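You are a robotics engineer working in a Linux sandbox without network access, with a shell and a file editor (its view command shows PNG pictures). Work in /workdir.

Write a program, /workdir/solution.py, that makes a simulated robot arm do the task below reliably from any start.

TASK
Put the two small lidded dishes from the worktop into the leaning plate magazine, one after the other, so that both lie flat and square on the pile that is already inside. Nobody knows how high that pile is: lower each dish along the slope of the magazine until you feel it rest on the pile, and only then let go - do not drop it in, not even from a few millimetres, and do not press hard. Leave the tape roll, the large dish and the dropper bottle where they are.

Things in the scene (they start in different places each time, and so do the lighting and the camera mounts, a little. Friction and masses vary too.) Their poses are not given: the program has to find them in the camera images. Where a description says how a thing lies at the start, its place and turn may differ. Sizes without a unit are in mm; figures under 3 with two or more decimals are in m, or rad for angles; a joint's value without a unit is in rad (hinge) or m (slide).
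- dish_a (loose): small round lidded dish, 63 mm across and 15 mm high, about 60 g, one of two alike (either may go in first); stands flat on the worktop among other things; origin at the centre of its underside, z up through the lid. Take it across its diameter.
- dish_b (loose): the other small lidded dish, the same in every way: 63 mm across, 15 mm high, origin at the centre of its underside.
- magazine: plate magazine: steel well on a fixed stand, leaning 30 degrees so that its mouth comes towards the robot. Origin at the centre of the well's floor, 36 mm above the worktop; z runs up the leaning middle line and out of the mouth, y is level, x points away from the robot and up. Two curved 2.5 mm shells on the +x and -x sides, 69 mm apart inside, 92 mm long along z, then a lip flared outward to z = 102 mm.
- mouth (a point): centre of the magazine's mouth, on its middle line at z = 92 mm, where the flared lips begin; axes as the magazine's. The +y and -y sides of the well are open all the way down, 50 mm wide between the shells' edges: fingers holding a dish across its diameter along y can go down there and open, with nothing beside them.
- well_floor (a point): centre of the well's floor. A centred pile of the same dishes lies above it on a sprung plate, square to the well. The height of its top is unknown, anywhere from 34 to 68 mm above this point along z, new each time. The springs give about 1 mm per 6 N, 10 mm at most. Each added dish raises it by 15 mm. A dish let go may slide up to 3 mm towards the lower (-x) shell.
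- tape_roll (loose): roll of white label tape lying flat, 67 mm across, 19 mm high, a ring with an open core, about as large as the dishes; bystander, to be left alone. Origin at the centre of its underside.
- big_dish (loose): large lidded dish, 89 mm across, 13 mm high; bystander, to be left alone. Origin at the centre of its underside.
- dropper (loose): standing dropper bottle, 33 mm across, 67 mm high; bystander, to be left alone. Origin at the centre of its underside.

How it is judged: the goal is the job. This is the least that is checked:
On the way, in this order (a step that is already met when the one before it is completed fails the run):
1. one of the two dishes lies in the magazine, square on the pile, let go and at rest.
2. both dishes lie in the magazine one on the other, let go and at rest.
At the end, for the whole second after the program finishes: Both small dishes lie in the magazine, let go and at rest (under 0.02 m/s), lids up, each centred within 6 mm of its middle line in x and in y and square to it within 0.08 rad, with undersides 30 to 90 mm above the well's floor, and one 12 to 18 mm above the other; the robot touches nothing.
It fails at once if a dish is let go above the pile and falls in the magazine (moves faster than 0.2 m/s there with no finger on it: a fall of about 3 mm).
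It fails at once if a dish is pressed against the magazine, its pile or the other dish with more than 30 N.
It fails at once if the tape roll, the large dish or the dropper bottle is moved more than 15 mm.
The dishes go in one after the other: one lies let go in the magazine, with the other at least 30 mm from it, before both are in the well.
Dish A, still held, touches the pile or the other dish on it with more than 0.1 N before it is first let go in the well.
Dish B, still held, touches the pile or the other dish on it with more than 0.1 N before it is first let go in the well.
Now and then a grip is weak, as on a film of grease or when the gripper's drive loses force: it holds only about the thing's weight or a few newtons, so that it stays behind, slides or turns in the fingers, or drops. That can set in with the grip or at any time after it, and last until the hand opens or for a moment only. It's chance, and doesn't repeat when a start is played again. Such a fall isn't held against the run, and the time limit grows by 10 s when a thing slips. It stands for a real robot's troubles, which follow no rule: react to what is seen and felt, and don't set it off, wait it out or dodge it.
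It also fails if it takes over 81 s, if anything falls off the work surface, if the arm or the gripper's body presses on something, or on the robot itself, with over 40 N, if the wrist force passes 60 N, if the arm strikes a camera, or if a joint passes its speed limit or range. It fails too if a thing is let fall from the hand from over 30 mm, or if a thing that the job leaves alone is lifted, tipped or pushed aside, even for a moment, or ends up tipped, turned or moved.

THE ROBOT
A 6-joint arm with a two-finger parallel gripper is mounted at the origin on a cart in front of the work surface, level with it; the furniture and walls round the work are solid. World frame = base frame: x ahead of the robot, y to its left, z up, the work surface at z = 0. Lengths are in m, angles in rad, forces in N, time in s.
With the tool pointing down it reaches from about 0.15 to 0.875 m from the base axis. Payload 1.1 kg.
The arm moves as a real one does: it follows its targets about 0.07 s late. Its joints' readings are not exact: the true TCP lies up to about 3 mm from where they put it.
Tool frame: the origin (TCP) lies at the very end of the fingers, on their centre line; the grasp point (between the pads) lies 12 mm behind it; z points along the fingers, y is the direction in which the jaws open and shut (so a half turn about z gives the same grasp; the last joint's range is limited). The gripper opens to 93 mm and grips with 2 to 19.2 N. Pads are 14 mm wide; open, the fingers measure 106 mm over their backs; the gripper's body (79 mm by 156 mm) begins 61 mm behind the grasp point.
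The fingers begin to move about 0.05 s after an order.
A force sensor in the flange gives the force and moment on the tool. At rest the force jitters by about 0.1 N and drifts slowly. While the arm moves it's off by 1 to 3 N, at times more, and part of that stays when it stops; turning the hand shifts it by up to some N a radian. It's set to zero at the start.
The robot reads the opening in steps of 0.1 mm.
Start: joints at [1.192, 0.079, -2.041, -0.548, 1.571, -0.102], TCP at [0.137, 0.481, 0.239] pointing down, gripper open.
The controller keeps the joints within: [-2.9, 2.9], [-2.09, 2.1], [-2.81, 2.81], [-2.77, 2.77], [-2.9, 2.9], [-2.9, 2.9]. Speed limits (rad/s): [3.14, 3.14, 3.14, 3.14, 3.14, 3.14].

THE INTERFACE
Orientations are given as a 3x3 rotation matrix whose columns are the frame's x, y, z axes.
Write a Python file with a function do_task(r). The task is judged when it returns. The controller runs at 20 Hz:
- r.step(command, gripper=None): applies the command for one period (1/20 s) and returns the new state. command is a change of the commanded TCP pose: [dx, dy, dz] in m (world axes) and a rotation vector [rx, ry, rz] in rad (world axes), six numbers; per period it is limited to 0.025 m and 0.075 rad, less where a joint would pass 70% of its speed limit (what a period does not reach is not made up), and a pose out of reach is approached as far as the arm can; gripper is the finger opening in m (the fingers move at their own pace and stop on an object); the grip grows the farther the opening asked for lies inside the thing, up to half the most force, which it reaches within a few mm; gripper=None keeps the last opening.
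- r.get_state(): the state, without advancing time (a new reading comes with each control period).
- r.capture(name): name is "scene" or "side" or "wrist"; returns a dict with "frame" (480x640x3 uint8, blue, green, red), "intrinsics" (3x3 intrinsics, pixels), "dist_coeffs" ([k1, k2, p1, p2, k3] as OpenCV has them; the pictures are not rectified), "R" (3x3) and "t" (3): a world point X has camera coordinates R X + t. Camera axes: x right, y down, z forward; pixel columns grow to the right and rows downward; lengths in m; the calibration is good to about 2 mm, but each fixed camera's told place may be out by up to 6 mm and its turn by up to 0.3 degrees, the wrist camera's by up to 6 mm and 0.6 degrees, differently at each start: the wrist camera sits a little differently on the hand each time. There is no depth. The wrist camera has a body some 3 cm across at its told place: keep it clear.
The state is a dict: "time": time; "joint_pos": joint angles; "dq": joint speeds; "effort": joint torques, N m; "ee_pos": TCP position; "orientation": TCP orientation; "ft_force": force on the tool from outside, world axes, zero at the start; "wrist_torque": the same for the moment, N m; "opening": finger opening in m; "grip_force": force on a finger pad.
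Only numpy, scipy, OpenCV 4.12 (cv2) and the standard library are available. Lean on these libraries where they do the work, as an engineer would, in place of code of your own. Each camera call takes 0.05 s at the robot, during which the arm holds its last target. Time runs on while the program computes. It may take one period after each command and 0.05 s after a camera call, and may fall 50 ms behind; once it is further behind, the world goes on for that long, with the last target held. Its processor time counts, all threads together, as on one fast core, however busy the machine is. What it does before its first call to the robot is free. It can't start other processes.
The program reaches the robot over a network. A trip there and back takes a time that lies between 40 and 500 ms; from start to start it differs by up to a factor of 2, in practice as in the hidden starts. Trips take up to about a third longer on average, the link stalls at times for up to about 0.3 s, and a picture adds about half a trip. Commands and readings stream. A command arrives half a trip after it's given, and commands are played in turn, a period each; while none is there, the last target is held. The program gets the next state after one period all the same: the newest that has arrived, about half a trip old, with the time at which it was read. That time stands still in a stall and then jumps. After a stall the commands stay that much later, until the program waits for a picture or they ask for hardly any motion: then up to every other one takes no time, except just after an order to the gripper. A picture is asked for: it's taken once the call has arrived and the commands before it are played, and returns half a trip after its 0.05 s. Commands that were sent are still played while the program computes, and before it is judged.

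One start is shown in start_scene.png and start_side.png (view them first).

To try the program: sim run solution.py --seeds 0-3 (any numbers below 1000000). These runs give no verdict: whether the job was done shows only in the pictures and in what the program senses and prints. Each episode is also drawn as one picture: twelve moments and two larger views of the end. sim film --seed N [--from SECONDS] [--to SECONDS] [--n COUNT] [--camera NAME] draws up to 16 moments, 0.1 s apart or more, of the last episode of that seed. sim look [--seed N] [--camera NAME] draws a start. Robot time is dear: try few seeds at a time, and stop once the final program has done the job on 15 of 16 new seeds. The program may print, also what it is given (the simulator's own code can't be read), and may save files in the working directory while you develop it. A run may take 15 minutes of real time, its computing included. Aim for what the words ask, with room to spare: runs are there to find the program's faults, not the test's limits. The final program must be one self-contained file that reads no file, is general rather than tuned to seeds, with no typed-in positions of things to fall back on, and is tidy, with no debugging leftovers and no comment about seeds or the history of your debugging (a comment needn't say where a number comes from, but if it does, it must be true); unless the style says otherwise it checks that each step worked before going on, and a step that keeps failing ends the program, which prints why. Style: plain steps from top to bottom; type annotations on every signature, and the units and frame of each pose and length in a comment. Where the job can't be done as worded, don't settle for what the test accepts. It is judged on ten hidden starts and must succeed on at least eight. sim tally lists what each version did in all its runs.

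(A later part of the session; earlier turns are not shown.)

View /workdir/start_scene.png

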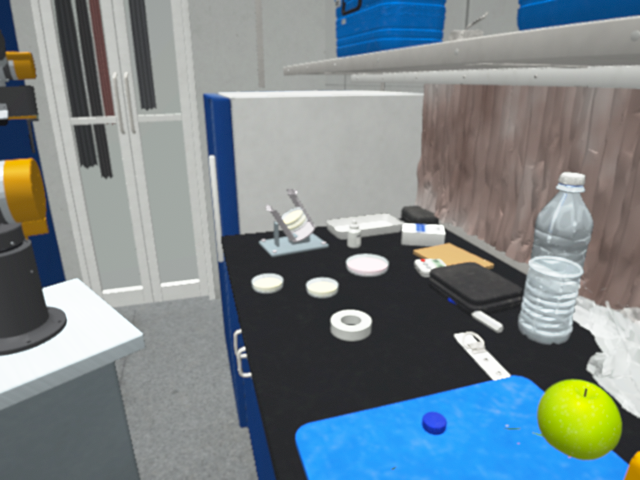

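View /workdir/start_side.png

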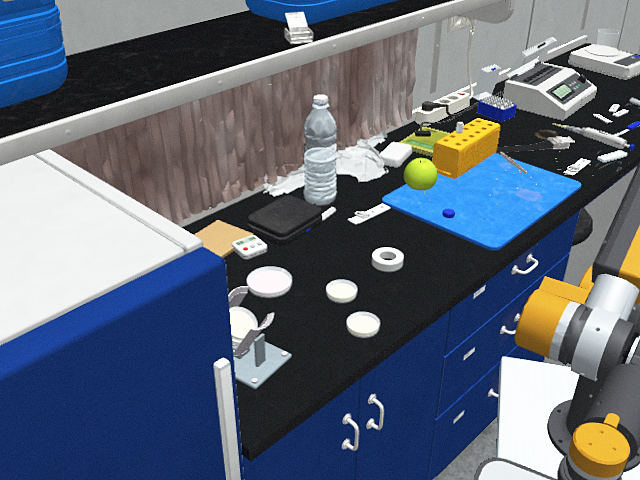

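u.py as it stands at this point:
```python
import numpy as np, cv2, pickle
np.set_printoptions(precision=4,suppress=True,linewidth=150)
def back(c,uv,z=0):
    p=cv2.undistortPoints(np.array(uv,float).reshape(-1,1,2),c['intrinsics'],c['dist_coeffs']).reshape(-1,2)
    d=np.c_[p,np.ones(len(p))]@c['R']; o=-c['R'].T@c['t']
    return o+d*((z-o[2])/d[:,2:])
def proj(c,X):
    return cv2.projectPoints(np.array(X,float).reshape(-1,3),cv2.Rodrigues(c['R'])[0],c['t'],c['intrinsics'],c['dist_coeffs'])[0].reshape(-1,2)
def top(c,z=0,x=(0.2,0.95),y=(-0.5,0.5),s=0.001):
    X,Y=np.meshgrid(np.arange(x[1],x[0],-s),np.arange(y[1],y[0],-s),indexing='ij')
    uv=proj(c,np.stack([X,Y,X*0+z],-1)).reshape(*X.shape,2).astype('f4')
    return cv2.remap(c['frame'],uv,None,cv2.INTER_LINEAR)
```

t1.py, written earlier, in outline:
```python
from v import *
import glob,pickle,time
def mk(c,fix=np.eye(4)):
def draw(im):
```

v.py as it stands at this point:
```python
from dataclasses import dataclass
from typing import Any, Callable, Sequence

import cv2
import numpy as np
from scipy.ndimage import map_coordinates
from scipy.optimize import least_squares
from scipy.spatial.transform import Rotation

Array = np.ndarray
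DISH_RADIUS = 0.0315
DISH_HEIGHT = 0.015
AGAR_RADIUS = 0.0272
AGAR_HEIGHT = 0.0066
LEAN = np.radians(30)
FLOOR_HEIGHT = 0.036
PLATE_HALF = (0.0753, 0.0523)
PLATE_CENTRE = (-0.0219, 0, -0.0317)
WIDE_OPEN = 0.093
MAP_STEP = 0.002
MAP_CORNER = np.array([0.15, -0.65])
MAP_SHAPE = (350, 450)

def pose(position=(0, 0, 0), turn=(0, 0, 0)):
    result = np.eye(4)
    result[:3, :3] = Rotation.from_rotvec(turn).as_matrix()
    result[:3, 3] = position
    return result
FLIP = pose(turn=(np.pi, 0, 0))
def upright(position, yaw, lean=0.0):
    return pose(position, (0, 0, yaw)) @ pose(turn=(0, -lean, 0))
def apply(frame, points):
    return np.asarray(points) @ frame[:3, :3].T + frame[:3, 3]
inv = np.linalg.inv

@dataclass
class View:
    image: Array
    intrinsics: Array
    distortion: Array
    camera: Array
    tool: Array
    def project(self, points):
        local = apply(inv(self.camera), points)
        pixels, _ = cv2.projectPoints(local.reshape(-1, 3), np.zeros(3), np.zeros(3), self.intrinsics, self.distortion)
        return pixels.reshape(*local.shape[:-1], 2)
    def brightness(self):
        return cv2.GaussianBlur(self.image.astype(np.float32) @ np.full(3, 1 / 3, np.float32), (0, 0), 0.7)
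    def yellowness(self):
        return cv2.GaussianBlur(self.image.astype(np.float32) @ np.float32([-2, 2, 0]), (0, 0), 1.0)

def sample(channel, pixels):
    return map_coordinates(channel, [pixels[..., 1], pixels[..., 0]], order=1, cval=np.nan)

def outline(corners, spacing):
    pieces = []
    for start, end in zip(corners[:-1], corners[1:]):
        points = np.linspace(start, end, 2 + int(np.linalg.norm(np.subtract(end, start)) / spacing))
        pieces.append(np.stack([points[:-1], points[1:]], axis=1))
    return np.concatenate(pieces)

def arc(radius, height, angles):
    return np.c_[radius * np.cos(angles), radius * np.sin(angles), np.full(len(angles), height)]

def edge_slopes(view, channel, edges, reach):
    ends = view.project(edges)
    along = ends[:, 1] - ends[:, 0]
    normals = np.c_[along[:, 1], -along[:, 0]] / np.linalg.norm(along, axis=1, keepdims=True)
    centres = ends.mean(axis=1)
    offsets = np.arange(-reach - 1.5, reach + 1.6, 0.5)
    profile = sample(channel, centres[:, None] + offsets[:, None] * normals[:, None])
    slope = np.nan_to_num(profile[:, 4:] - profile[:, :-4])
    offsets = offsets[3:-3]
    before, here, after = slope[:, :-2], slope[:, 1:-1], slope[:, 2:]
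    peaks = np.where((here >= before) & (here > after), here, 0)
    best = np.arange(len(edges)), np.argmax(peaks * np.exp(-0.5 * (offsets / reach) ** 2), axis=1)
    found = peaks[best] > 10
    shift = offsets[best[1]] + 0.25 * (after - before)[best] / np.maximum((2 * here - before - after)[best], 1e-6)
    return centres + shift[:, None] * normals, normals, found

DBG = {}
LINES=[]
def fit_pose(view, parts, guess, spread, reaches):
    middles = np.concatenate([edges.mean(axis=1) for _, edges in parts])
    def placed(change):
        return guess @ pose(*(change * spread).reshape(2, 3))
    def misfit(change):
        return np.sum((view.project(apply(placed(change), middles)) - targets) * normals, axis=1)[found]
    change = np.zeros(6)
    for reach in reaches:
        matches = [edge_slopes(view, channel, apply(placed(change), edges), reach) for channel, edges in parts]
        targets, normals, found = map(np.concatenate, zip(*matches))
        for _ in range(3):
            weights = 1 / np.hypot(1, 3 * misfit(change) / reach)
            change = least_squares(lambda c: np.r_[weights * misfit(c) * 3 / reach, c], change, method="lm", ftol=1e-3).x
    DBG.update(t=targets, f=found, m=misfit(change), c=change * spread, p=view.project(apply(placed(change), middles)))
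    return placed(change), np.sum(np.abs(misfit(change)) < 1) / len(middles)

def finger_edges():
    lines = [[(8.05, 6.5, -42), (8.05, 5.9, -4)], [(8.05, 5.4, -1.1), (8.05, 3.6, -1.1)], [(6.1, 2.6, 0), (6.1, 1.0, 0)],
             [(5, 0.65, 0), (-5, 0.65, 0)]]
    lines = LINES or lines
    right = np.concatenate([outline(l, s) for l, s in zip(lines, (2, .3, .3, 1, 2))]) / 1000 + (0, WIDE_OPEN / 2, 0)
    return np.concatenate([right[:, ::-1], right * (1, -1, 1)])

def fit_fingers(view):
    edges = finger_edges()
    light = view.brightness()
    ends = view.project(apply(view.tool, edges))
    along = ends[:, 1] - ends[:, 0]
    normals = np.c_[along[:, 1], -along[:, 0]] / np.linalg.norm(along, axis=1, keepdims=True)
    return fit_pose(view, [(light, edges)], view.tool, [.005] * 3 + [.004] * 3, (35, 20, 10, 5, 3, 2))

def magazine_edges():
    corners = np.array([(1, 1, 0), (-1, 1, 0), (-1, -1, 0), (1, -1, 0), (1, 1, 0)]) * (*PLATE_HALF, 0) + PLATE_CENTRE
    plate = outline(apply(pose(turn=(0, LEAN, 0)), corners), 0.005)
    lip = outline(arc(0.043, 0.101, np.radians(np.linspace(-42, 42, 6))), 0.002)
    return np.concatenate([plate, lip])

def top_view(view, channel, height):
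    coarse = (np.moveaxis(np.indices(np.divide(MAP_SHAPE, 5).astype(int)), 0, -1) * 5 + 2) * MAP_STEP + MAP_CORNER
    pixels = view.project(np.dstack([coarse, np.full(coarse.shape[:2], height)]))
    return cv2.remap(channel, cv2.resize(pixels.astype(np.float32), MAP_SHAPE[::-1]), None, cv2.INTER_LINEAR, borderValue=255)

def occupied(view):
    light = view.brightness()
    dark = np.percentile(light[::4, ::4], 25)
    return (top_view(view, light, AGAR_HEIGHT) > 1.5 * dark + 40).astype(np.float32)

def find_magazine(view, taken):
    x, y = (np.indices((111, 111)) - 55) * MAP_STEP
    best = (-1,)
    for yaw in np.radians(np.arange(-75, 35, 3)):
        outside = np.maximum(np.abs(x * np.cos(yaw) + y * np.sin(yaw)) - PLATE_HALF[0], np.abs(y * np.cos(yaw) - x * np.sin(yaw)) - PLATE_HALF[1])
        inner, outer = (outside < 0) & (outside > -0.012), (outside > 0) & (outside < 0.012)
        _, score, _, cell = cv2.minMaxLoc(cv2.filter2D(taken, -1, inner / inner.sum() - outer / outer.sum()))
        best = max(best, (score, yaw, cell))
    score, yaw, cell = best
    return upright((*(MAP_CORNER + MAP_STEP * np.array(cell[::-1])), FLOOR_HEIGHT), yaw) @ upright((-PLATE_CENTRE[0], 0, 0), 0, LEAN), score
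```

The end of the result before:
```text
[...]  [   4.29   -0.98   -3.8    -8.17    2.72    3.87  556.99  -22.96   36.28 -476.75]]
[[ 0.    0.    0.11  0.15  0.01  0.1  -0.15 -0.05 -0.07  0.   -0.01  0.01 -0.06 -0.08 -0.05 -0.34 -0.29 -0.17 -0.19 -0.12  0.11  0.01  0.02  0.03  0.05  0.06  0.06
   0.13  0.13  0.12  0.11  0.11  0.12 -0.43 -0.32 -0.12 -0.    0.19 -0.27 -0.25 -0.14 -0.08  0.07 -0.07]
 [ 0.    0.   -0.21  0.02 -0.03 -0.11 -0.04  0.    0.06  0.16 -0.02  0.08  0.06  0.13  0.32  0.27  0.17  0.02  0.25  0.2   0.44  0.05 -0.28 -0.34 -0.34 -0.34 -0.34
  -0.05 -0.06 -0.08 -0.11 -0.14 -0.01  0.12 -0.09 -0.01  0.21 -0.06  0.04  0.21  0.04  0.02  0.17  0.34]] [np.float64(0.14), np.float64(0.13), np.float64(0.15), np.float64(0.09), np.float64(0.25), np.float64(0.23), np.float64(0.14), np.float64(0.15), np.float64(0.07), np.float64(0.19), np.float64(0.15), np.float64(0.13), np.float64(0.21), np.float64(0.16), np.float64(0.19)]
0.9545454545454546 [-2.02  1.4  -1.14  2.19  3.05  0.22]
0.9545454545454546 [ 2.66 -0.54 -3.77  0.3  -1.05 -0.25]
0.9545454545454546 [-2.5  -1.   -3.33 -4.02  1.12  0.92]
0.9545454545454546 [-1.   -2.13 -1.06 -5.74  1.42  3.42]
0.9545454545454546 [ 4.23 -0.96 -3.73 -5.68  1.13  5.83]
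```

```bash
cd /workdir; python3 - <<'E'
s=open('v.py').read()
s=s.replace('[(8.05, 6.5, -42), (8.05, 5.9, -4)]','[(5.8, 9.57, -38), (6.97, 6.82, -4)]').replace('(6.1, 2.6, 0), (6.1, 1.0, 0)','(6, 2.6, 0), (6, 1, 0)').replace('0.65, 0)','0.35, 0)')
open('v.py','w').write(s)
open('p3.py','w').write(s+'''
import pickle,time
def do_task(r):
    np.set_printoptions(precision=4,suppress=True)
    log=[];pics=[]
    def tool(s):
        T=pose(s['ee_pos']);T[:3,:3]=s['orientation'];return T
    T=tool(r.get_state())
    def step(G,g=None):
        nonlocal T
        s=r.step(np.r_[G[:3,3]-T[:3,3],Rotation.from_matrix(G[:3,:3]@T[:3,:3].T).as_rotvec()],g);T=G;log.append((T,s));return s
    def move(G,v=.25):
        A=T;D=inv(A)@G;w=Rotation.from_matrix(D[:3,:3]).as_rotvec()
        n=int(20*max(np.linalg.norm(D[:3,3])/v,np.linalg.norm(w)/.75,.5))
        for k in (1-np.cos(np.linspace(0,np.pi,n+1)[1:]))/2:step(A@pose(D[:3,3]*k,w*k))
    def hold(n,g=None):return np.mean([step(T,g)['ft_force'] for i in range(n)][-3:],0)
    fix=np.eye(4)
    def look():
        nonlocal T
        hold(5);c=r.capture('wrist');T=tool(r.get_state());C=pose(c['t']);C[:3,:3]=c['R']
        v=View(c['frame'],c['intrinsics'],c['dist_coeffs'],inv(C)@fix,T);pics.append(dict(v.__dict__));return v
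    def feel(d,lim):
        f0=hold(10);z=T[:3,2];print('feel',len(log))
        for i in range(int(d/.00015)):
            s=step(T@pose((0,0,.00015)))
            if -(s['ft_force']-f0)@z>lim:break
        f=hold(10);print(f-f0,-(f-f0)@z,T[:3,3],r.get_state()['ee_pos']);return -(f-f0)@z
    try:
        move(upright((.323,-.063,.44),-.53,LEAN)@FLIP);v=look()
        S,q=fit_fingers(v);print(q,DBG['c']);assert q>.7
        fix=inv(v.camera)@v.tool@inv(S)@v.camera;v.camera=v.camera@fix;pics[0]['camera']=v.camera
        M,s=find_magazine(v,occupied(v))
        y=top_view(v,v.yellowness(),.007);b=top_view(v,v.brightness(),.007)
        n,l,st,ce=cv2.connectedComponentsWithStats(((y>22)&(b>150)).astype('u1'))
        ds=[MAP_CORNER+MAP_STEP*c[::-1] for a,c in zip(st,ce) if 480<a[4]<680];ds=[d for d in ds if np.linalg.norm(d-M[:2,3])>.1];print(ds)
        M,q=fit_pose(v,[(v.brightness(),magazine_edges())],M,[.005]*3+[.02,.004,.03],(8,5,3,2));print(M,s,q);assert q>.5
        move(M@pose((-.045,0,.125))@FLIP);v=look()
        M,q=fit_pose(v,[(v.brightness(),magazine_edges())],M,[.005]*3+[.02,.004,.03],(12,8,5,3,2));print(M,q);assert q>.6
        move(M@pose((0,-.1,.125))@FLIP)
        d=min(ds,key=np.linalg.norm);G=lambda z,a=0:upright((*d,z),-.53+a)@FLIP
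        move(G(.08,1.5));look();move(G(.08,-1.5));look();move(G(.08));look()
        move(G(.007),.1);look();feel(.012,2);z0=r.get_state()['ee_pos'][2]
        move(G(z0+.003));look();hold(12,.05);print(r.get_state());look()
        move(G(.023),.05);look();move(G(.08))
        move(M@pose((0,-.1,.118))@FLIP);look();move(M@pose((0,0,.118))@FLIP);look()
        move(M@pose((0,0,.076))@FLIP,.02);look()
        F=feel(.042,4);print('zm',inv(M)@T[:,3]);look();move(T@pose((0,0,-(F-2)/6000)));look()
        for g in np.linspace(.056,.068,10):step(T,g)
        hold(8,.08);look();move(M@pose((0,0,.125))@FLIP,.1);move(M@pose((-.045,0,.125))@FLIP);look()
    finally:
        pickle.dump((log,pics),open('d/p3.pkl','wb'))
''')
E
sim run p3.py --seeds 14; python3 -c "
from u import *
log,p=pickle.load(open('d/p3.pkl','rb'))
f=[c['image'] for c in p];f+=[f[0]*0]*(16-len(f))
cv2.imwrite('m.png',cv2.resize(np.vstack([np.hstack(f[i:i+4]) for i in (0,4,8,12)]),None,fx=.78,fy=.78,interpolation=3))"
```

View /workdir/m.png

```text
seed 14: ran (39.43 s, 0.33 s of it while the program computed)
  peaks (forces smoothed over 0.04 s; joint_speed as a share of its limit): {'wrist_N': 13.24, 'joint_speed': 0.59}
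  printed:
    1.0 [-0.0021  0.0014 -0.0011  0.0019  0.0029  0.0001]
    [array([ 0.4988, -0.1671]), array([ 0.5741, -0.2355])]
    [[ 0.8524  0.18   -0.4909  0.5726]
     [-0.1552  0.9837  0.0913 -0.0331]
     [ 0.4993 -0.0017  0.8664  0.037 ]
     [ 0.      0.      0.      1.    ]] 0.8912532925605774 0.9136690647482014
    [[ 0.8518  0.1812 -0.4915  0.5722]
     [-0.1563  0.9835  0.0916 -0.0325]
     [ 0.5    -0.0012  0.866   0.0358]
     [ 0.      0.      0.      1.    ]] 0.8489208633093526
    feel 294
    [-5.519   3.7128 10.7391] 10.73106015502112 [ 0.4983 -0.1672 -0.0008] [ 0.499  -0.1672  0.0008]
    {'time': 20.6333, 'joint_pos': array([-0.4202,  0.656 , -2.116 , -1.2031,  1.571 ,  0.1096]), 'dq': array([-0.0011,  0.0001, -0.0004, -0.0001,  0.0007, -0.0019]), 'effort': array([  1.6099, -18.3539,   3.6325,  -1.2874,   0.0705,  -0.1481]), 'ee_pos': array([ 0.4995, -0.1672,  0.0046]), 'orientation': array([[ 0.8629, -0.5053,  0.0018],
           [-0.5053, -0.8629, -0.0005],
           [ 0.0018, -0.0004, -1.    ]]), 'ft_force': array([-0.4897,  0.4928, -0.5154]), 'wrist_torque': array([-0.0393, -0.0001,  0.0138]), 'grip_force': 9.599708765745163, 'opening': 0.0627}
    feel 502
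    [-4.3958  0.6217  5.7266] 7.17737760096949 [ 0.5431 -0.0271  0.0878] [ 0.5431 -0.0271  0.0883]
    zm [0.0003 0.     0.0598 1.    ]
seed 14 drawn, picture: /workdir/pics/film_8_14.png
1 run
```

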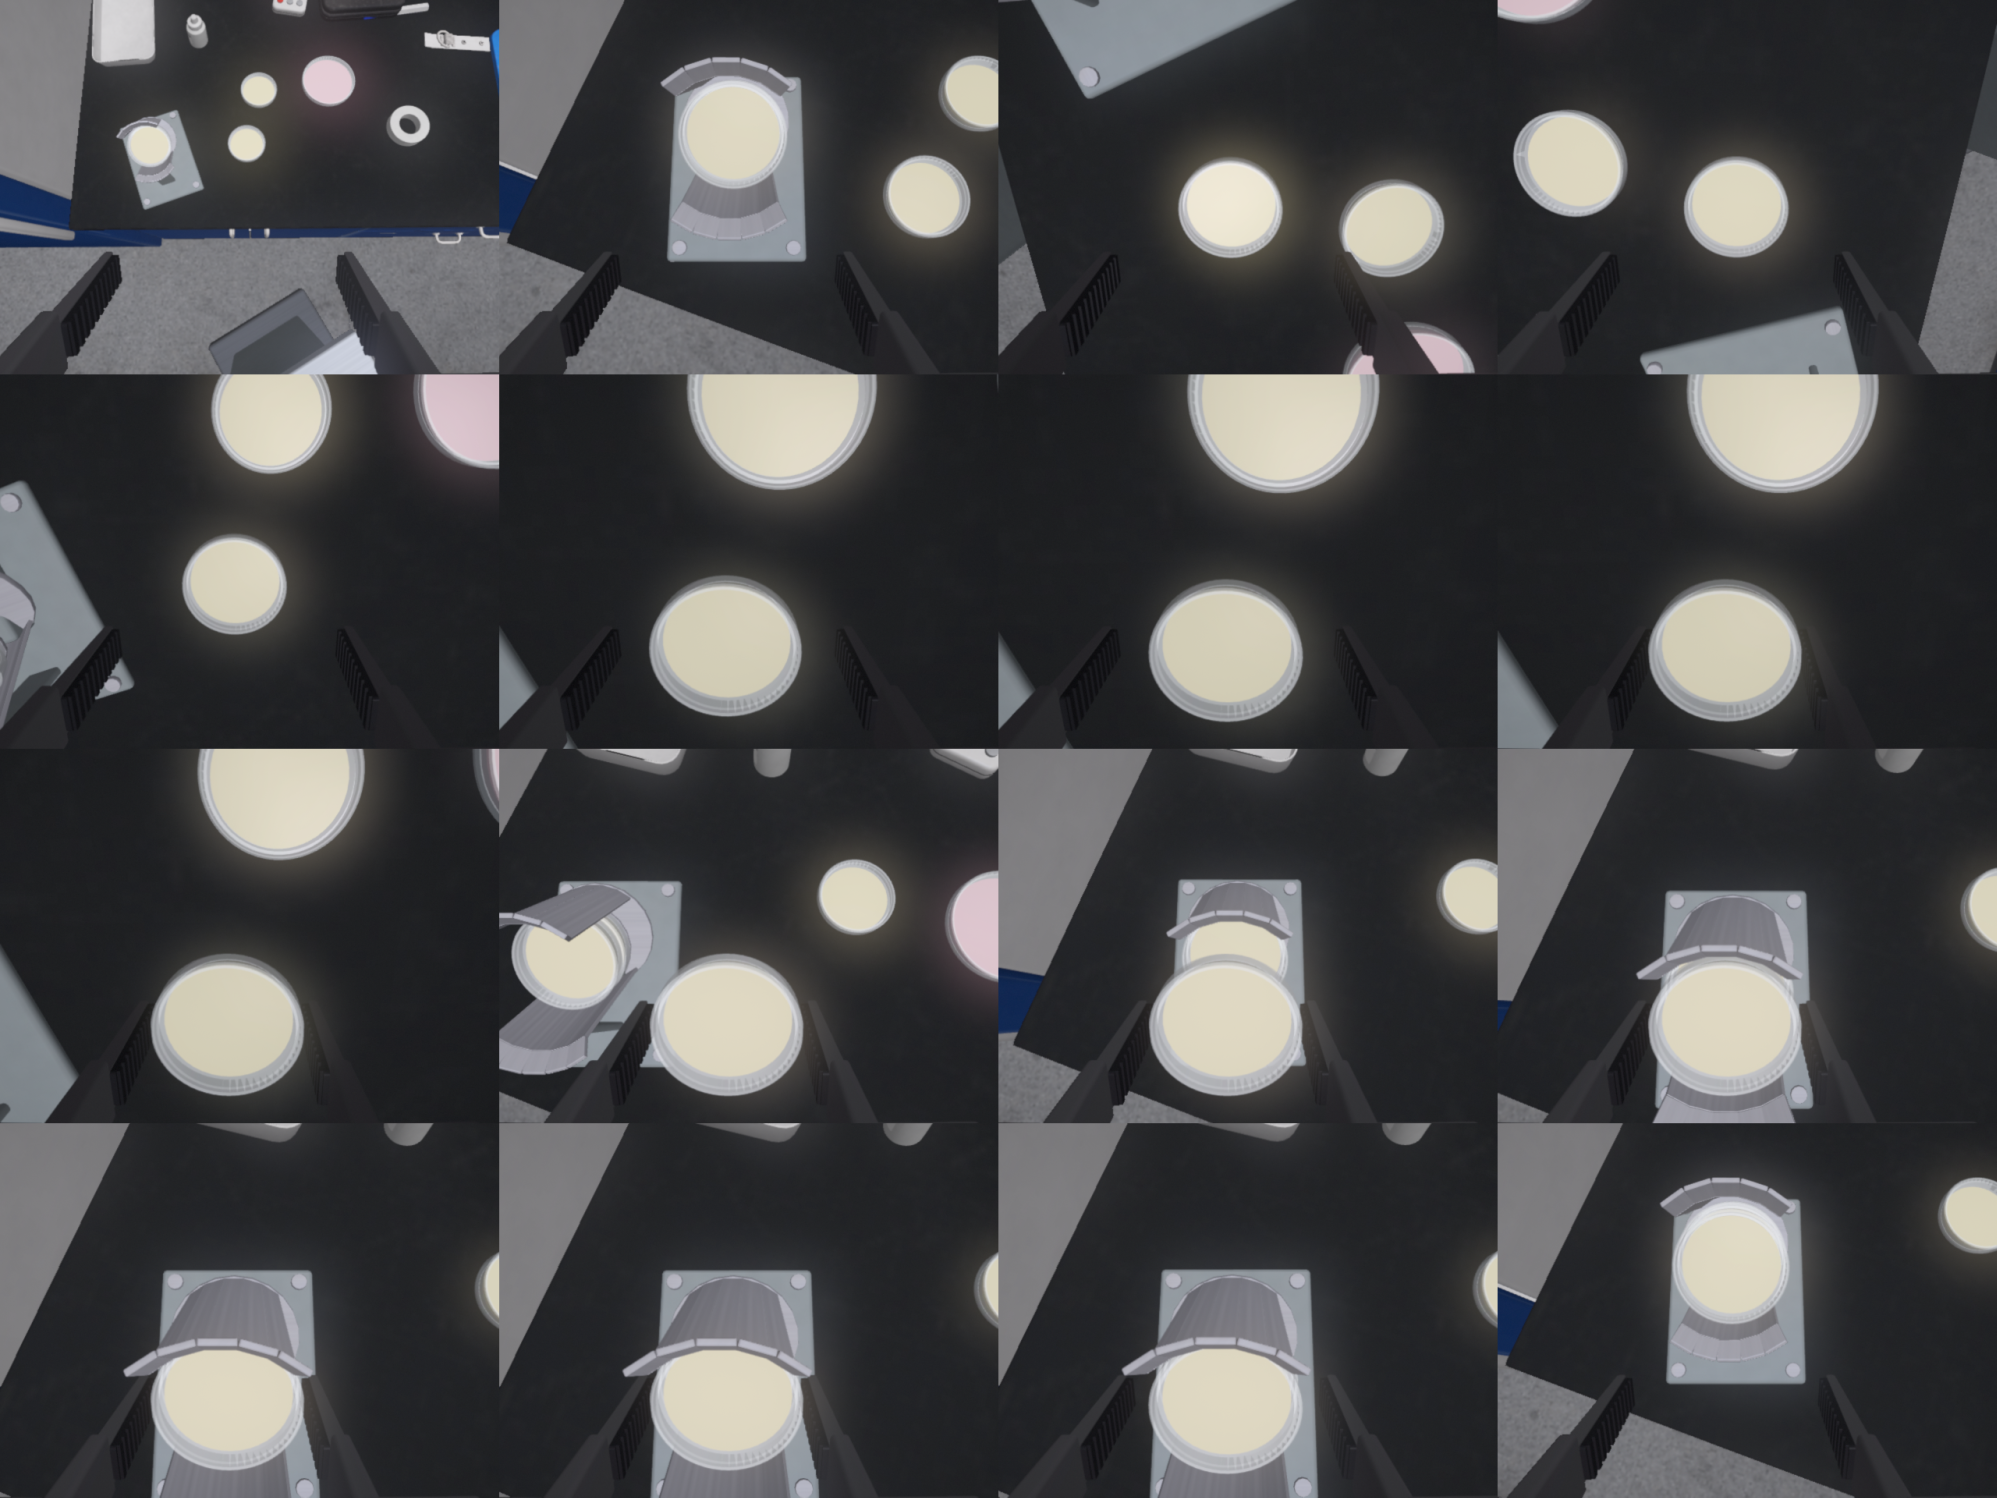

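```bash
cd /workdir; cat > t3.py <<'E'
from t1 import *
log,p=pickle.load(open('d/p3.pkl','rb'));V=[View(**c) for c in p]
M=np.array([[ 0.8518,0.1812,-0.4915,0.5722],[-0.1563,0.9835,0.0916,-0.0325],[0.5,-0.0012,0.866,0.0358],[0,0,0,1]])
for T,s in log[290:345:3]:print(s['time'],(T[2,3]*1e3).round(2),(s['ee_pos'][2]*1e3).round(2),s['ft_force'])
for T,s in log[440:590:6]+log[590:690:2]:print(s['time'],(apply(inv(M),T[:3,3])[2]*1e3).round(2),apply(inv(M),s['ee_pos'])*1e3,s['ft_force']@M[:3,:3],s['wrist_torque']@M[:3,:3],round(s['grip_force'],1),round(s['opening'],4))
ang=np.linspace(0,2*np.pi,25)
for i in (2,3,4,5,6,7,8,9,10,11,12,14):
    v=V[i];g=upright((.499,-.167,0),-.53) if i<8 else v.tool@FLIP@pose((0,0,-.004))
    D,q=fit_pose(v,[(v.yellowness(),outline(arc(AGAR_RADIUS,AGAR_HEIGHT,np.linspace(0,2*np.pi,73)),1))],g,[.005]*3+[.001]*3,(15,8,4,2))
    print(i,D[:3,3]*1e3,(inv(v.tool@FLIP)@D)[:3,3]*1e3,round(q,2))
    if i in(4,8):
        print(full()[::3])
        e=np.stack([arc(.0315,.0145,ang-.01),arc(.0315,.0145,ang+.01)],1)
        ends=v.project(apply(D,e));al=ends[:,1]-ends[:,0];n=np.c_[al[:,1],-al[:,0]]/np.linalg.norm(al,axis=1)[:,None]
        for k in range(0,24,2):print(k*15,sample(v.brightness(),ends[k].mean(0)-np.arange(-5,16)[:,None]*n[k]).astype(int))
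for i in(1,15):
    v=V[i];D,q=fit_pose(v,[(v.yellowness(),outline(arc(AGAR_RADIUS,AGAR_HEIGHT,np.linspace(0,2*np.pi,73)),1))],M@pose((0,0,.055)),[.003,.003,.03]+[.001]*3,(30,15,8,4,2));print((inv(M)@D)[:3,3]*1e3,q)
cv2.imwrite('m.png',np.hstack([cv2.resize(V[i].image[240:460,180:410],None,fx=4,fy=4,interpolation=2) for i in(8,10)]))
E
python3 t3.py
```

View /workdir/m.png

```text
15.9917 6.53 7.18 [-0.32  0.72 -0.41]
16.0667 6.53 7.2 [-0.61  0.96 -0.03]
16.2917 6.08 7.23 [-0.41  0.87 -0.06]
16.4417 5.63 7.24 [-0.42  0.68  0.09]
16.5833 5.18 7.41 [-0.59  0.88 -0.17]
16.7333 4.73 7.52 [-0.04  0.89  0.19]
16.8917 4.28 6.49 [0.07 0.11 0.27]
17.025 3.83 5.73 [-0.03  0.88  0.06]
17.1917 3.38 5.05 [-0.13  0.98  0.09]
17.3417 2.93 4.56 [-0.14  1.03 -0.15]
17.4917 2.48 4.08 [-0.25  0.8   0.59]
17.6333 2.03 3.65 [-0.15  0.78  0.06]
17.7917 1.58 3.18 [-0.5   0.94 -0.17]
17.9417 1.13 2.72 [-0.56  0.63 -0.13]
18.0917 0.68 2.27 [ 0.04  0.49 -0.19]
18.2417 0.23 1.83 [-0.07  0.36 -0.26]
18.3917 -0.22 1.37 [-0.02  0.59 -0.35]
18.5333 -0.67 0.99 [-0.52  1.14  1.5 ]
18.6833 -0.82 0.91 [-3.01  3.05  6.16]
24.3167 118.02 [ -1.42 -25.14 117.69] [-0.86  0.85 -0.12] [0.05 0.27 0.  ] 9.6 0.0627
24.825 117.62 [ -0.64   0.3  117.67] [-0.8   0.71 -1.02] [-0.02  0.26  0.  ] 9.6 0.0627
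25.125 114.76 [ -0.59   0.26 116.66] [-0.42  0.94 -0.72] [-0.04  0.28  0.01] 9.6 0.0627
25.425 108.17 [ -0.39   0.4  111.92] [-0.97  0.19 -1.3 ] [-0.04  0.26  0.02] 9.6 0.0627
25.7167 99.24 [ -0.22   0.2  104.24] [-0.72  0.94 -0.53] [-0.02  0.26  0.01] 9.6 0.0627
26.0167 89.81 [-0.05  0.1  94.84] [-0.31 -0.24 -0.53] [-0.01  0.28  0.01] 9.6 0.0627
26.325 81.84 [ 0.13  0.07 85.89] [ 0.08  0.44 -1.28] [-0.03  0.28  0.01] 9.6 0.0627
26.625 76.99 [ 0.22  0.01 79.14] [ 0.27  1.15 -0.65] [-0.02  0.28 -0.01] 9.6 0.0627
26.925 76.02 [ 0.28 -0.01 76.11] [-1.07  0.18 -0.15] [-0.01  0.27  0.02] 9.6 0.0627
27.4167 76.01 [ 0.31 -0.01 76.01] [-0.98  0.53 -0.07] [-0.01  0.26  0.03] 9.6 0.0627
27.7167 76.01 [ 0.3  -0.01 76.01] [-1.19  0.19 -0.44] [-0.01  0.25  0.02] 9.6 0.0627
28.0167 75.26 [ 0.39 -0.01 75.86] [-0.94  0.15 -0.42] [-0.01  0.27  0.02] 9.6 0.0627
28.3167 74.36 [ 0.3   0.02 74.85] [-0.7   0.38 -0.19] [-0.01  0.26  0.02] 9.6 0.0627
28.6083 73.46 [ 0.3   0.07 73.98] [-0.33  0.57 -0.55] [-0.02  0.28  0.01] 9.6 0.0627
28.9167 72.56 [ 0.31 -0.08 73.05] [-0.07  0.3  -0.95] [-0.02  0.27 -0.  ] 9.6 0.0627
29.2167 71.66 [ 0.31 -0.06 72.17] [ 0.15  0.36 -0.63] [-0.02  0.29 -0.01] 9.6 0.0627
29.5083 70.76 [ 0.31 -0.03 71.3 ] [-0.32  0.22 -0.2 ] [-0.01  0.28 -0.01] 9.6 0.0627
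29.8167 69.86 [ 0.3  -0.02 70.47] [-0.13  0.64 -0.45] [-0.03  0.27  0.01] 9.6 0.0627
30.1167 68.96 [ 0.3   0.03 69.58] [-0.36  0.64 -0.38] [-0.01  0.28  0.01] 9.6 0.0627
30.4167 68.06 [ 0.3   0.05 68.68] [-0.66  0.46 -0.37] [-0.02  0.28  0.01] 9.6 0.0627
30.7083 67.16 [ 0.3   0.03 67.8 ] [ 0.25  0.37 -0.53] [-0.    0.27 -0.  ] 9.6 0.0627
31.0167 66.26 [ 0.31 -0.08 66.87] [ 0.24  0.74 -0.2 ] [-0.02  0.27 -0.01] 9.6 0.0627
31.3167 65.36 [ 0.31 -0.06 65.97] [-0.21  0.58 -0.77] [-0.01  0.27  0.  ] 9.6 0.0627
31.6083 64.46 [ 0.3  -0.01 65.1 ] [ 0.    0.99 -0.32] [-0.02  0.28 -0.01] 9.6 0.0627
31.9167 63.56 [ 0.31  0.01 64.18] [-0.36  0.96 -0.26] [-0.03  0.27  0.01] 9.6 0.0627
32.2167 62.66 [ 0.3   0.04 63.28] [-0.05  0.39 -0.43] [-0.    0.28  0.01] 9.6 0.0627
32.3083 62.36 [ 0.3   0.05 63.01] [ 0.03  0.63 -0.47] [-0.03  0.28 -0.  ] 9.6 0.0627
32.4167 62.06 [ 0.3   0.05 62.68] [-0.57  0.82 -0.42] [-0.02  0.27  0.01] 9.6 0.0627
32.5167 61.76 [ 0.3   0.06 62.38] [-0.65  1.04 -0.57] [-0.02  0.27  0.02] 9.6 0.0627
32.6167 61.46 [ 0.31 -0.05 62.07] [-0.72  0.77 -0.55] [-0.01  0.28  0.02] 9.6 0.0627
32.7167 61.16 [ 0.32 -0.1  61.77] [-0.55  0.86 -0.63] [-0.01  0.28  0.03] 9.6 0.0627
32.8167 60.86 [ 0.31 -0.09 61.47] [-0.79  0.72 -1.19] [-0.03  0.28  0.  ] 9.6 0.0627
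32.9167 60.56 [ 0.43 -0.02 61.31] [-0.88  0.39  1.12] [0.01 0.33 0.01] 9.6 0.0627
33.0167 60.26 [ 0.53  0.   61.14] [-0.99  0.7   2.13] [0.03 0.36 0.01] 9.6 0.0627
33.1167 59.96 [ 0.61  0.01 60.92] [-0.94  0.2   3.24] [0.02 0.4  0.02] 9.6 0.0627
33.2083 59.81 [ 0.62  0.01 60.68] [-1.31  0.46  4.64] [0.01 0.46 0.01] 9.6 0.0627
33.3167 59.81 [ 0.63  0.02 60.4 ] [-1.98  0.39  6.17] [-0.02  0.5   0.01] 9.6 0.0627
33.4167 59.81 [ 0.63  0.02 60.24] [-1.92  0.33  6.7 ] [-0.03  0.52  0.03] 9.6 0.0627
33.5167 59.81 [ 0.63  0.02 60.24] [-1.93 -0.02  6.57] [-0.03  0.52  0.01] 9.6 0.0627
33.6167 59.81 [ 0.64  0.02 60.24] [-1.83  0.38  6.83] [-0.02  0.52  0.02] 9.6 0.0627
33.7167 59.81 [ 0.63  0.02 60.24] [-2.18  0.17  6.63] [-0.02  0.52  0.01] 9.6 0.0627
33.8 59.81 [ 0.63  0.02 60.24] [-2.02  0.01  6.77] [-0.02  0.52  0.01] 9.6 0.0627
33.9 59.81 [ 0.64  0.02 60.24] [-2.11  0.13  6.83] [-0.02  0.52  0.02] 9.6 0.0627
34.2 60.32 [ 0.63  0.02 60.24] [-2.05  0.3   6.84] [-0.01  0.52  0.02] 9.6 0.0627
34.3 60.54 [ 0.63  0.02 60.24] [-2.09  0.46  6.88] [-0.01  0.51  0.01] 9.6 0.0627
34.325 60.8 [ 0.63  0.02 60.24] [-1.8   0.18  6.82] [-0.01  0.51  0.01] 9.6 0.0627
34.5167 61.02 [ 0.63  0.02 60.24] [-1.97  0.    6.64] [-0.02  0.52  0.01] 9.6 0.0627
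34.6083 61.1 [ 0.63  0.02 60.24] [-2.11  0.23  6.69] [-0.    0.52  0.02] 9.6 0.0627
34.7083 61.1 [ 0.63  0.02 60.24] [-2.09  0.22  6.75] [-0.    0.52  0.01] 9.6 0.0627
34.8167 61.1 [ 0.63  0.02 60.24] [-1.99  0.27  6.72] [-0.01  0.52  0.02] 9.6 0.0627
35.125 60.24 [ 0.63  0.01 60.24] [-1.84  0.14  6.86] [-0.02  0.52  0.01] 9.6 0.0627
35.2167 60.24 [ 0.63  0.02 60.24] [-2.    0.07  6.82] [-0.02  0.52  0.02] 9.6 0.0627
35.3083 60.24 [ 0.63  0.02 60.24] [-1.58  0.12  7.  ] [-0.02  0.51  0.01] 9.6 0.0627
35.4167 60.24 [ 0.63  0.02 60.24] [-2.01 -0.03  6.64] [-0.02  0.52  0.03] 9.6 0.0627
35.5167 60.24 [ 0.63  0.01 60.24] [-1.94  0.03  6.65] [-0.02  0.51  0.01] 5.9 0.0627
35.6083 60.24 [ 0.14 -0.01 59.82] [-0.17  0.43 -0.8 ] [-0.03  0.22  0.01] 0.0 0.0644
35.7167 60.24 [ 0.14 -0.01 59.83] [ 0.04  0.31 -0.73] [-0.04  0.23  0.01] 0.0 0.0671
35.825 60.24 [ 0.24 -0.01 59.93] [-0.42  0.47 -0.29] [-0.02  0.24  0.01] 0.0 0.0701
35.9167 60.24 [ 0.48 -0.01 60.21] [-0.66  0.12 -0.13] [-0.01  0.23  0.01] 0.0 0.0785
36.0167 60.24 [ 0.42 -0.02 60.43] [-0.24  0.42 -0.51] [-0.03  0.22  0.  ] 0.0 0.0799
36.1083 60.24 [ 0.38 -0.02 60.54] [-0.39  0.56 -0.15] [-0.03  0.24 -0.  ] 0.0 0.08
36.225 60.24 [ 0.35 -0.02 60.61] [-0.34  0.66 -0.2 ] [-0.02  0.23 -0.  ] 0.0 0.08
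36.5833 64.96 [ 0.31 -0.05 60.66] [-0.31  0.6  -0.11] [-0.03  0.23 -0.  ] 0.0 0.08
36.6833 76.74 [-0.05 -0.1  61.7 ] [-0.13  0.66 -1.55] [-0.03  0.23  0.01] 0.0 0.08
36.7833 92.84 [-0.72 -0.36 68.72] [-0.44  1.2  -1.13] [-0.03  0.23  0.01] 0.0 0.08
36.8833 108.93 [-0.5  -0.78 82.73] [-0.16  0.7  -1.32] [-0.04  0.21  0.01] 0.0 0.08
36.9833 120.71 [-0.01 -0.93 99.63] [-0.51  0.63  0.14] [-0.02  0.22 -0.01] 0.0 0.08
37.0833 125.02 [  0.59  -0.88 114.89] [-0.41  0.37 -0.42] [-0.02  0.24 -0.  ] 0.0 0.08
37.1833 125.02 [  1.18  -0.8  124.4 ] [0.48 0.28 0.06] [-0.01  0.24 -0.01] 0.0 0.08
37.2833 125.02 [ -0.15  -0.62 126.16] [-0.03 -0.24 -0.25] [-0.04  0.21  0.02] 0.0 0.08
37.375 125.02 [ -5.94  -0.44 126.09] [ 1.46  0.24 -0.55] [-0.03  0.2  -0.01] 0.0 0.08
37.4833 125.02 [-19.6   -0.31 125.5 ] [-0.45  0.41  0.37] [-0.01  0.24  0.  ] 0.0 0.08
37.5833 125.02 [-32.52  -0.28 125.3 ] [0.36 0.93 0.34] [-0.03  0.25  0.  ] 0.0 0.08
37.6833 125.02 [-42.77  -0.26 124.91] [ 0.49  1.16 -0.1 ] [-0.02  0.28 -0.  ] 0.0 0.08
37.7833 125.02 [-45.54  -0.19 124.75] [ 0.28  0.65 -0.43] [-0.03  0.25 -0.01] 0.0 0.08
2 [ 497.74 -165.41    2.2 ] [  0.51   1.86 -78.14] 0.97
3 [ 496.98 -166.96    1.97] [  0.86  -2.06 -78.  ] 0.9
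4 [ 497.96 -166.48    1.74] [ -0.8    0.48 -77.82] 0.89
[-1.44 -0.98 -0.03  0.63  0.5   0.5   0.36  0.07 -0.1  -0.14 -0.23 -0.33 -0.3  -0.26 -0.15 -0.01  0.08  0.42  0.73  0.53  0.4  -0.35 -0.85 -1.14]
0 [213 204 190 178 163 141 123 113 105  92  77  67  63  61  61  60  60  59  59  58  58]
30 [208 199 181 162 143 123 105  92  77  65  60  58  58  58  57  56  56  55  54  54  53]
60 [191 178 165 146 115  82  62  56  55  55  55  54  53  52  52  52  51  50  50  50  49]
90 [166 165 161 141 107  75  58  53  52  51  51  50  50  49  49  48  47  47  46  45  45]
120 [161 164 160 135  93  64  54  52  52  51  51  50  50  49  48  47  47  46  46  45  45]
150 [157 163 160 137  99  69  57  55  55  54  53  53  52  52  51  51  50  49  49  48  48]
180 [159 164 163 140 100  71  61  59  59  58  57  57  56  56  55  54  54  53  52  52  51]
210 [158 165 165 145 109  79  65  63  62  61  61  60  60  59  59  58  57  57  56  56  56]
240 [173 170 169 155 120  86  70  66  65  64  63  62  62  62  61  61  60  59  59  58  57]
270 [187 175 171 162 135 100  76  68  67  66  66  65  64  64  63  62  62  61  61  60  59]
300 [207 195 183 169 151 125  96  75  68  67  66  65  65  64  63  63  62  62  61  60  60]
330 [215 207 195 180 161 140 122 110  99  85  73  67  65  64  63  63  62  62  61  60  60]
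5 [ 497.   -165.68   -0.3 ] [-1.89  0.6  -6.83] 0.56
6 [ 496.79 -165.54   -0.64] [-3.1   0.07 -5.12] 0.51
7 [ 496.93 -165.66   -0.27] [-2.8  -0.1  -4.88] 0.53
8 [ 496.51 -165.37   18.6 ] [-2.84 -0.02 -4.83] 0.54
[  nan -2.48 -1.06  1.04   nan  1.4   0.94  0.55  0.15 -0.28 -0.26 -0.65 -0.41 -0.33 -0.24  0.3   0.42  0.87  1.51   nan  0.21 -1.58 -2.58   nan]
0 [210 209 200 184 169 159 148 134 128 132 132 122 114 111 110 109 104  91  72  60  56]
30 [207 198 185 176 169 157 139 121 111 107 103  96  89  77  63  53  51  50  50  49  49]
60 [176 168 162 152 135 111  77  54  46  44  43  43  43  42  42  42  41  41  40  40  40]
90 [160 163 157 134  92  53  37  34  32  30  31  32  30  27  27  30  30  27  25  26  29]
120 [164 166 156 126  83  52  39  38  38  37  37  37  36  36  36  35  35  35  35  34  34]
150 [165 165 150 115  72  48  42  41  41  40  40  40  39  39  38  38  37  37  36  36  36]
180 [164 164 151 118  78  55  49  48  47  47  46  46  45  45  44  44  44  43  43  43  42]
210 [163 166 156 127  88  63  56  55  55  54  54  53  53  53  52  51  51  50  50  49  49]
240 [166 167 163 147 113  80  64  60  59  58  58  57  57  56  55  55  54  54  53  53  52]
270 [161 164 164 153 122  86  65  60  58  57  57  57  57  59  60  58  55  51  50  49  48]
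300 [194 184 176 168 159 148 130 112  97  81  68  64  62  62  61  60  60  59  58  58  57]
330 [212 208 196 181 169 161 153 144 134 122 115 114 113 112 107  94  76  64  60  59  59]
9 [ 495.8  -121.21  132.45] [-2.94 -0.31 -4.89] 0.56
10 [513.65 -20.83 131.7 ] [-3.03  0.36 -4.78] 0.57
11 [535.07 -25.66  96.26] [-2.78 -0.06 -4.77] 0.54
12 [543.56 -27.35  85.16] [-1.16 -0.21 -2.93] 0.68
14 [541.49 -26.86  84.23] [-3.14 -0.03 -3.09] 0.71
[ 0.7  -0.28 44.77] 1.0
[-2.36 -0.3  59.49] 1.0
```

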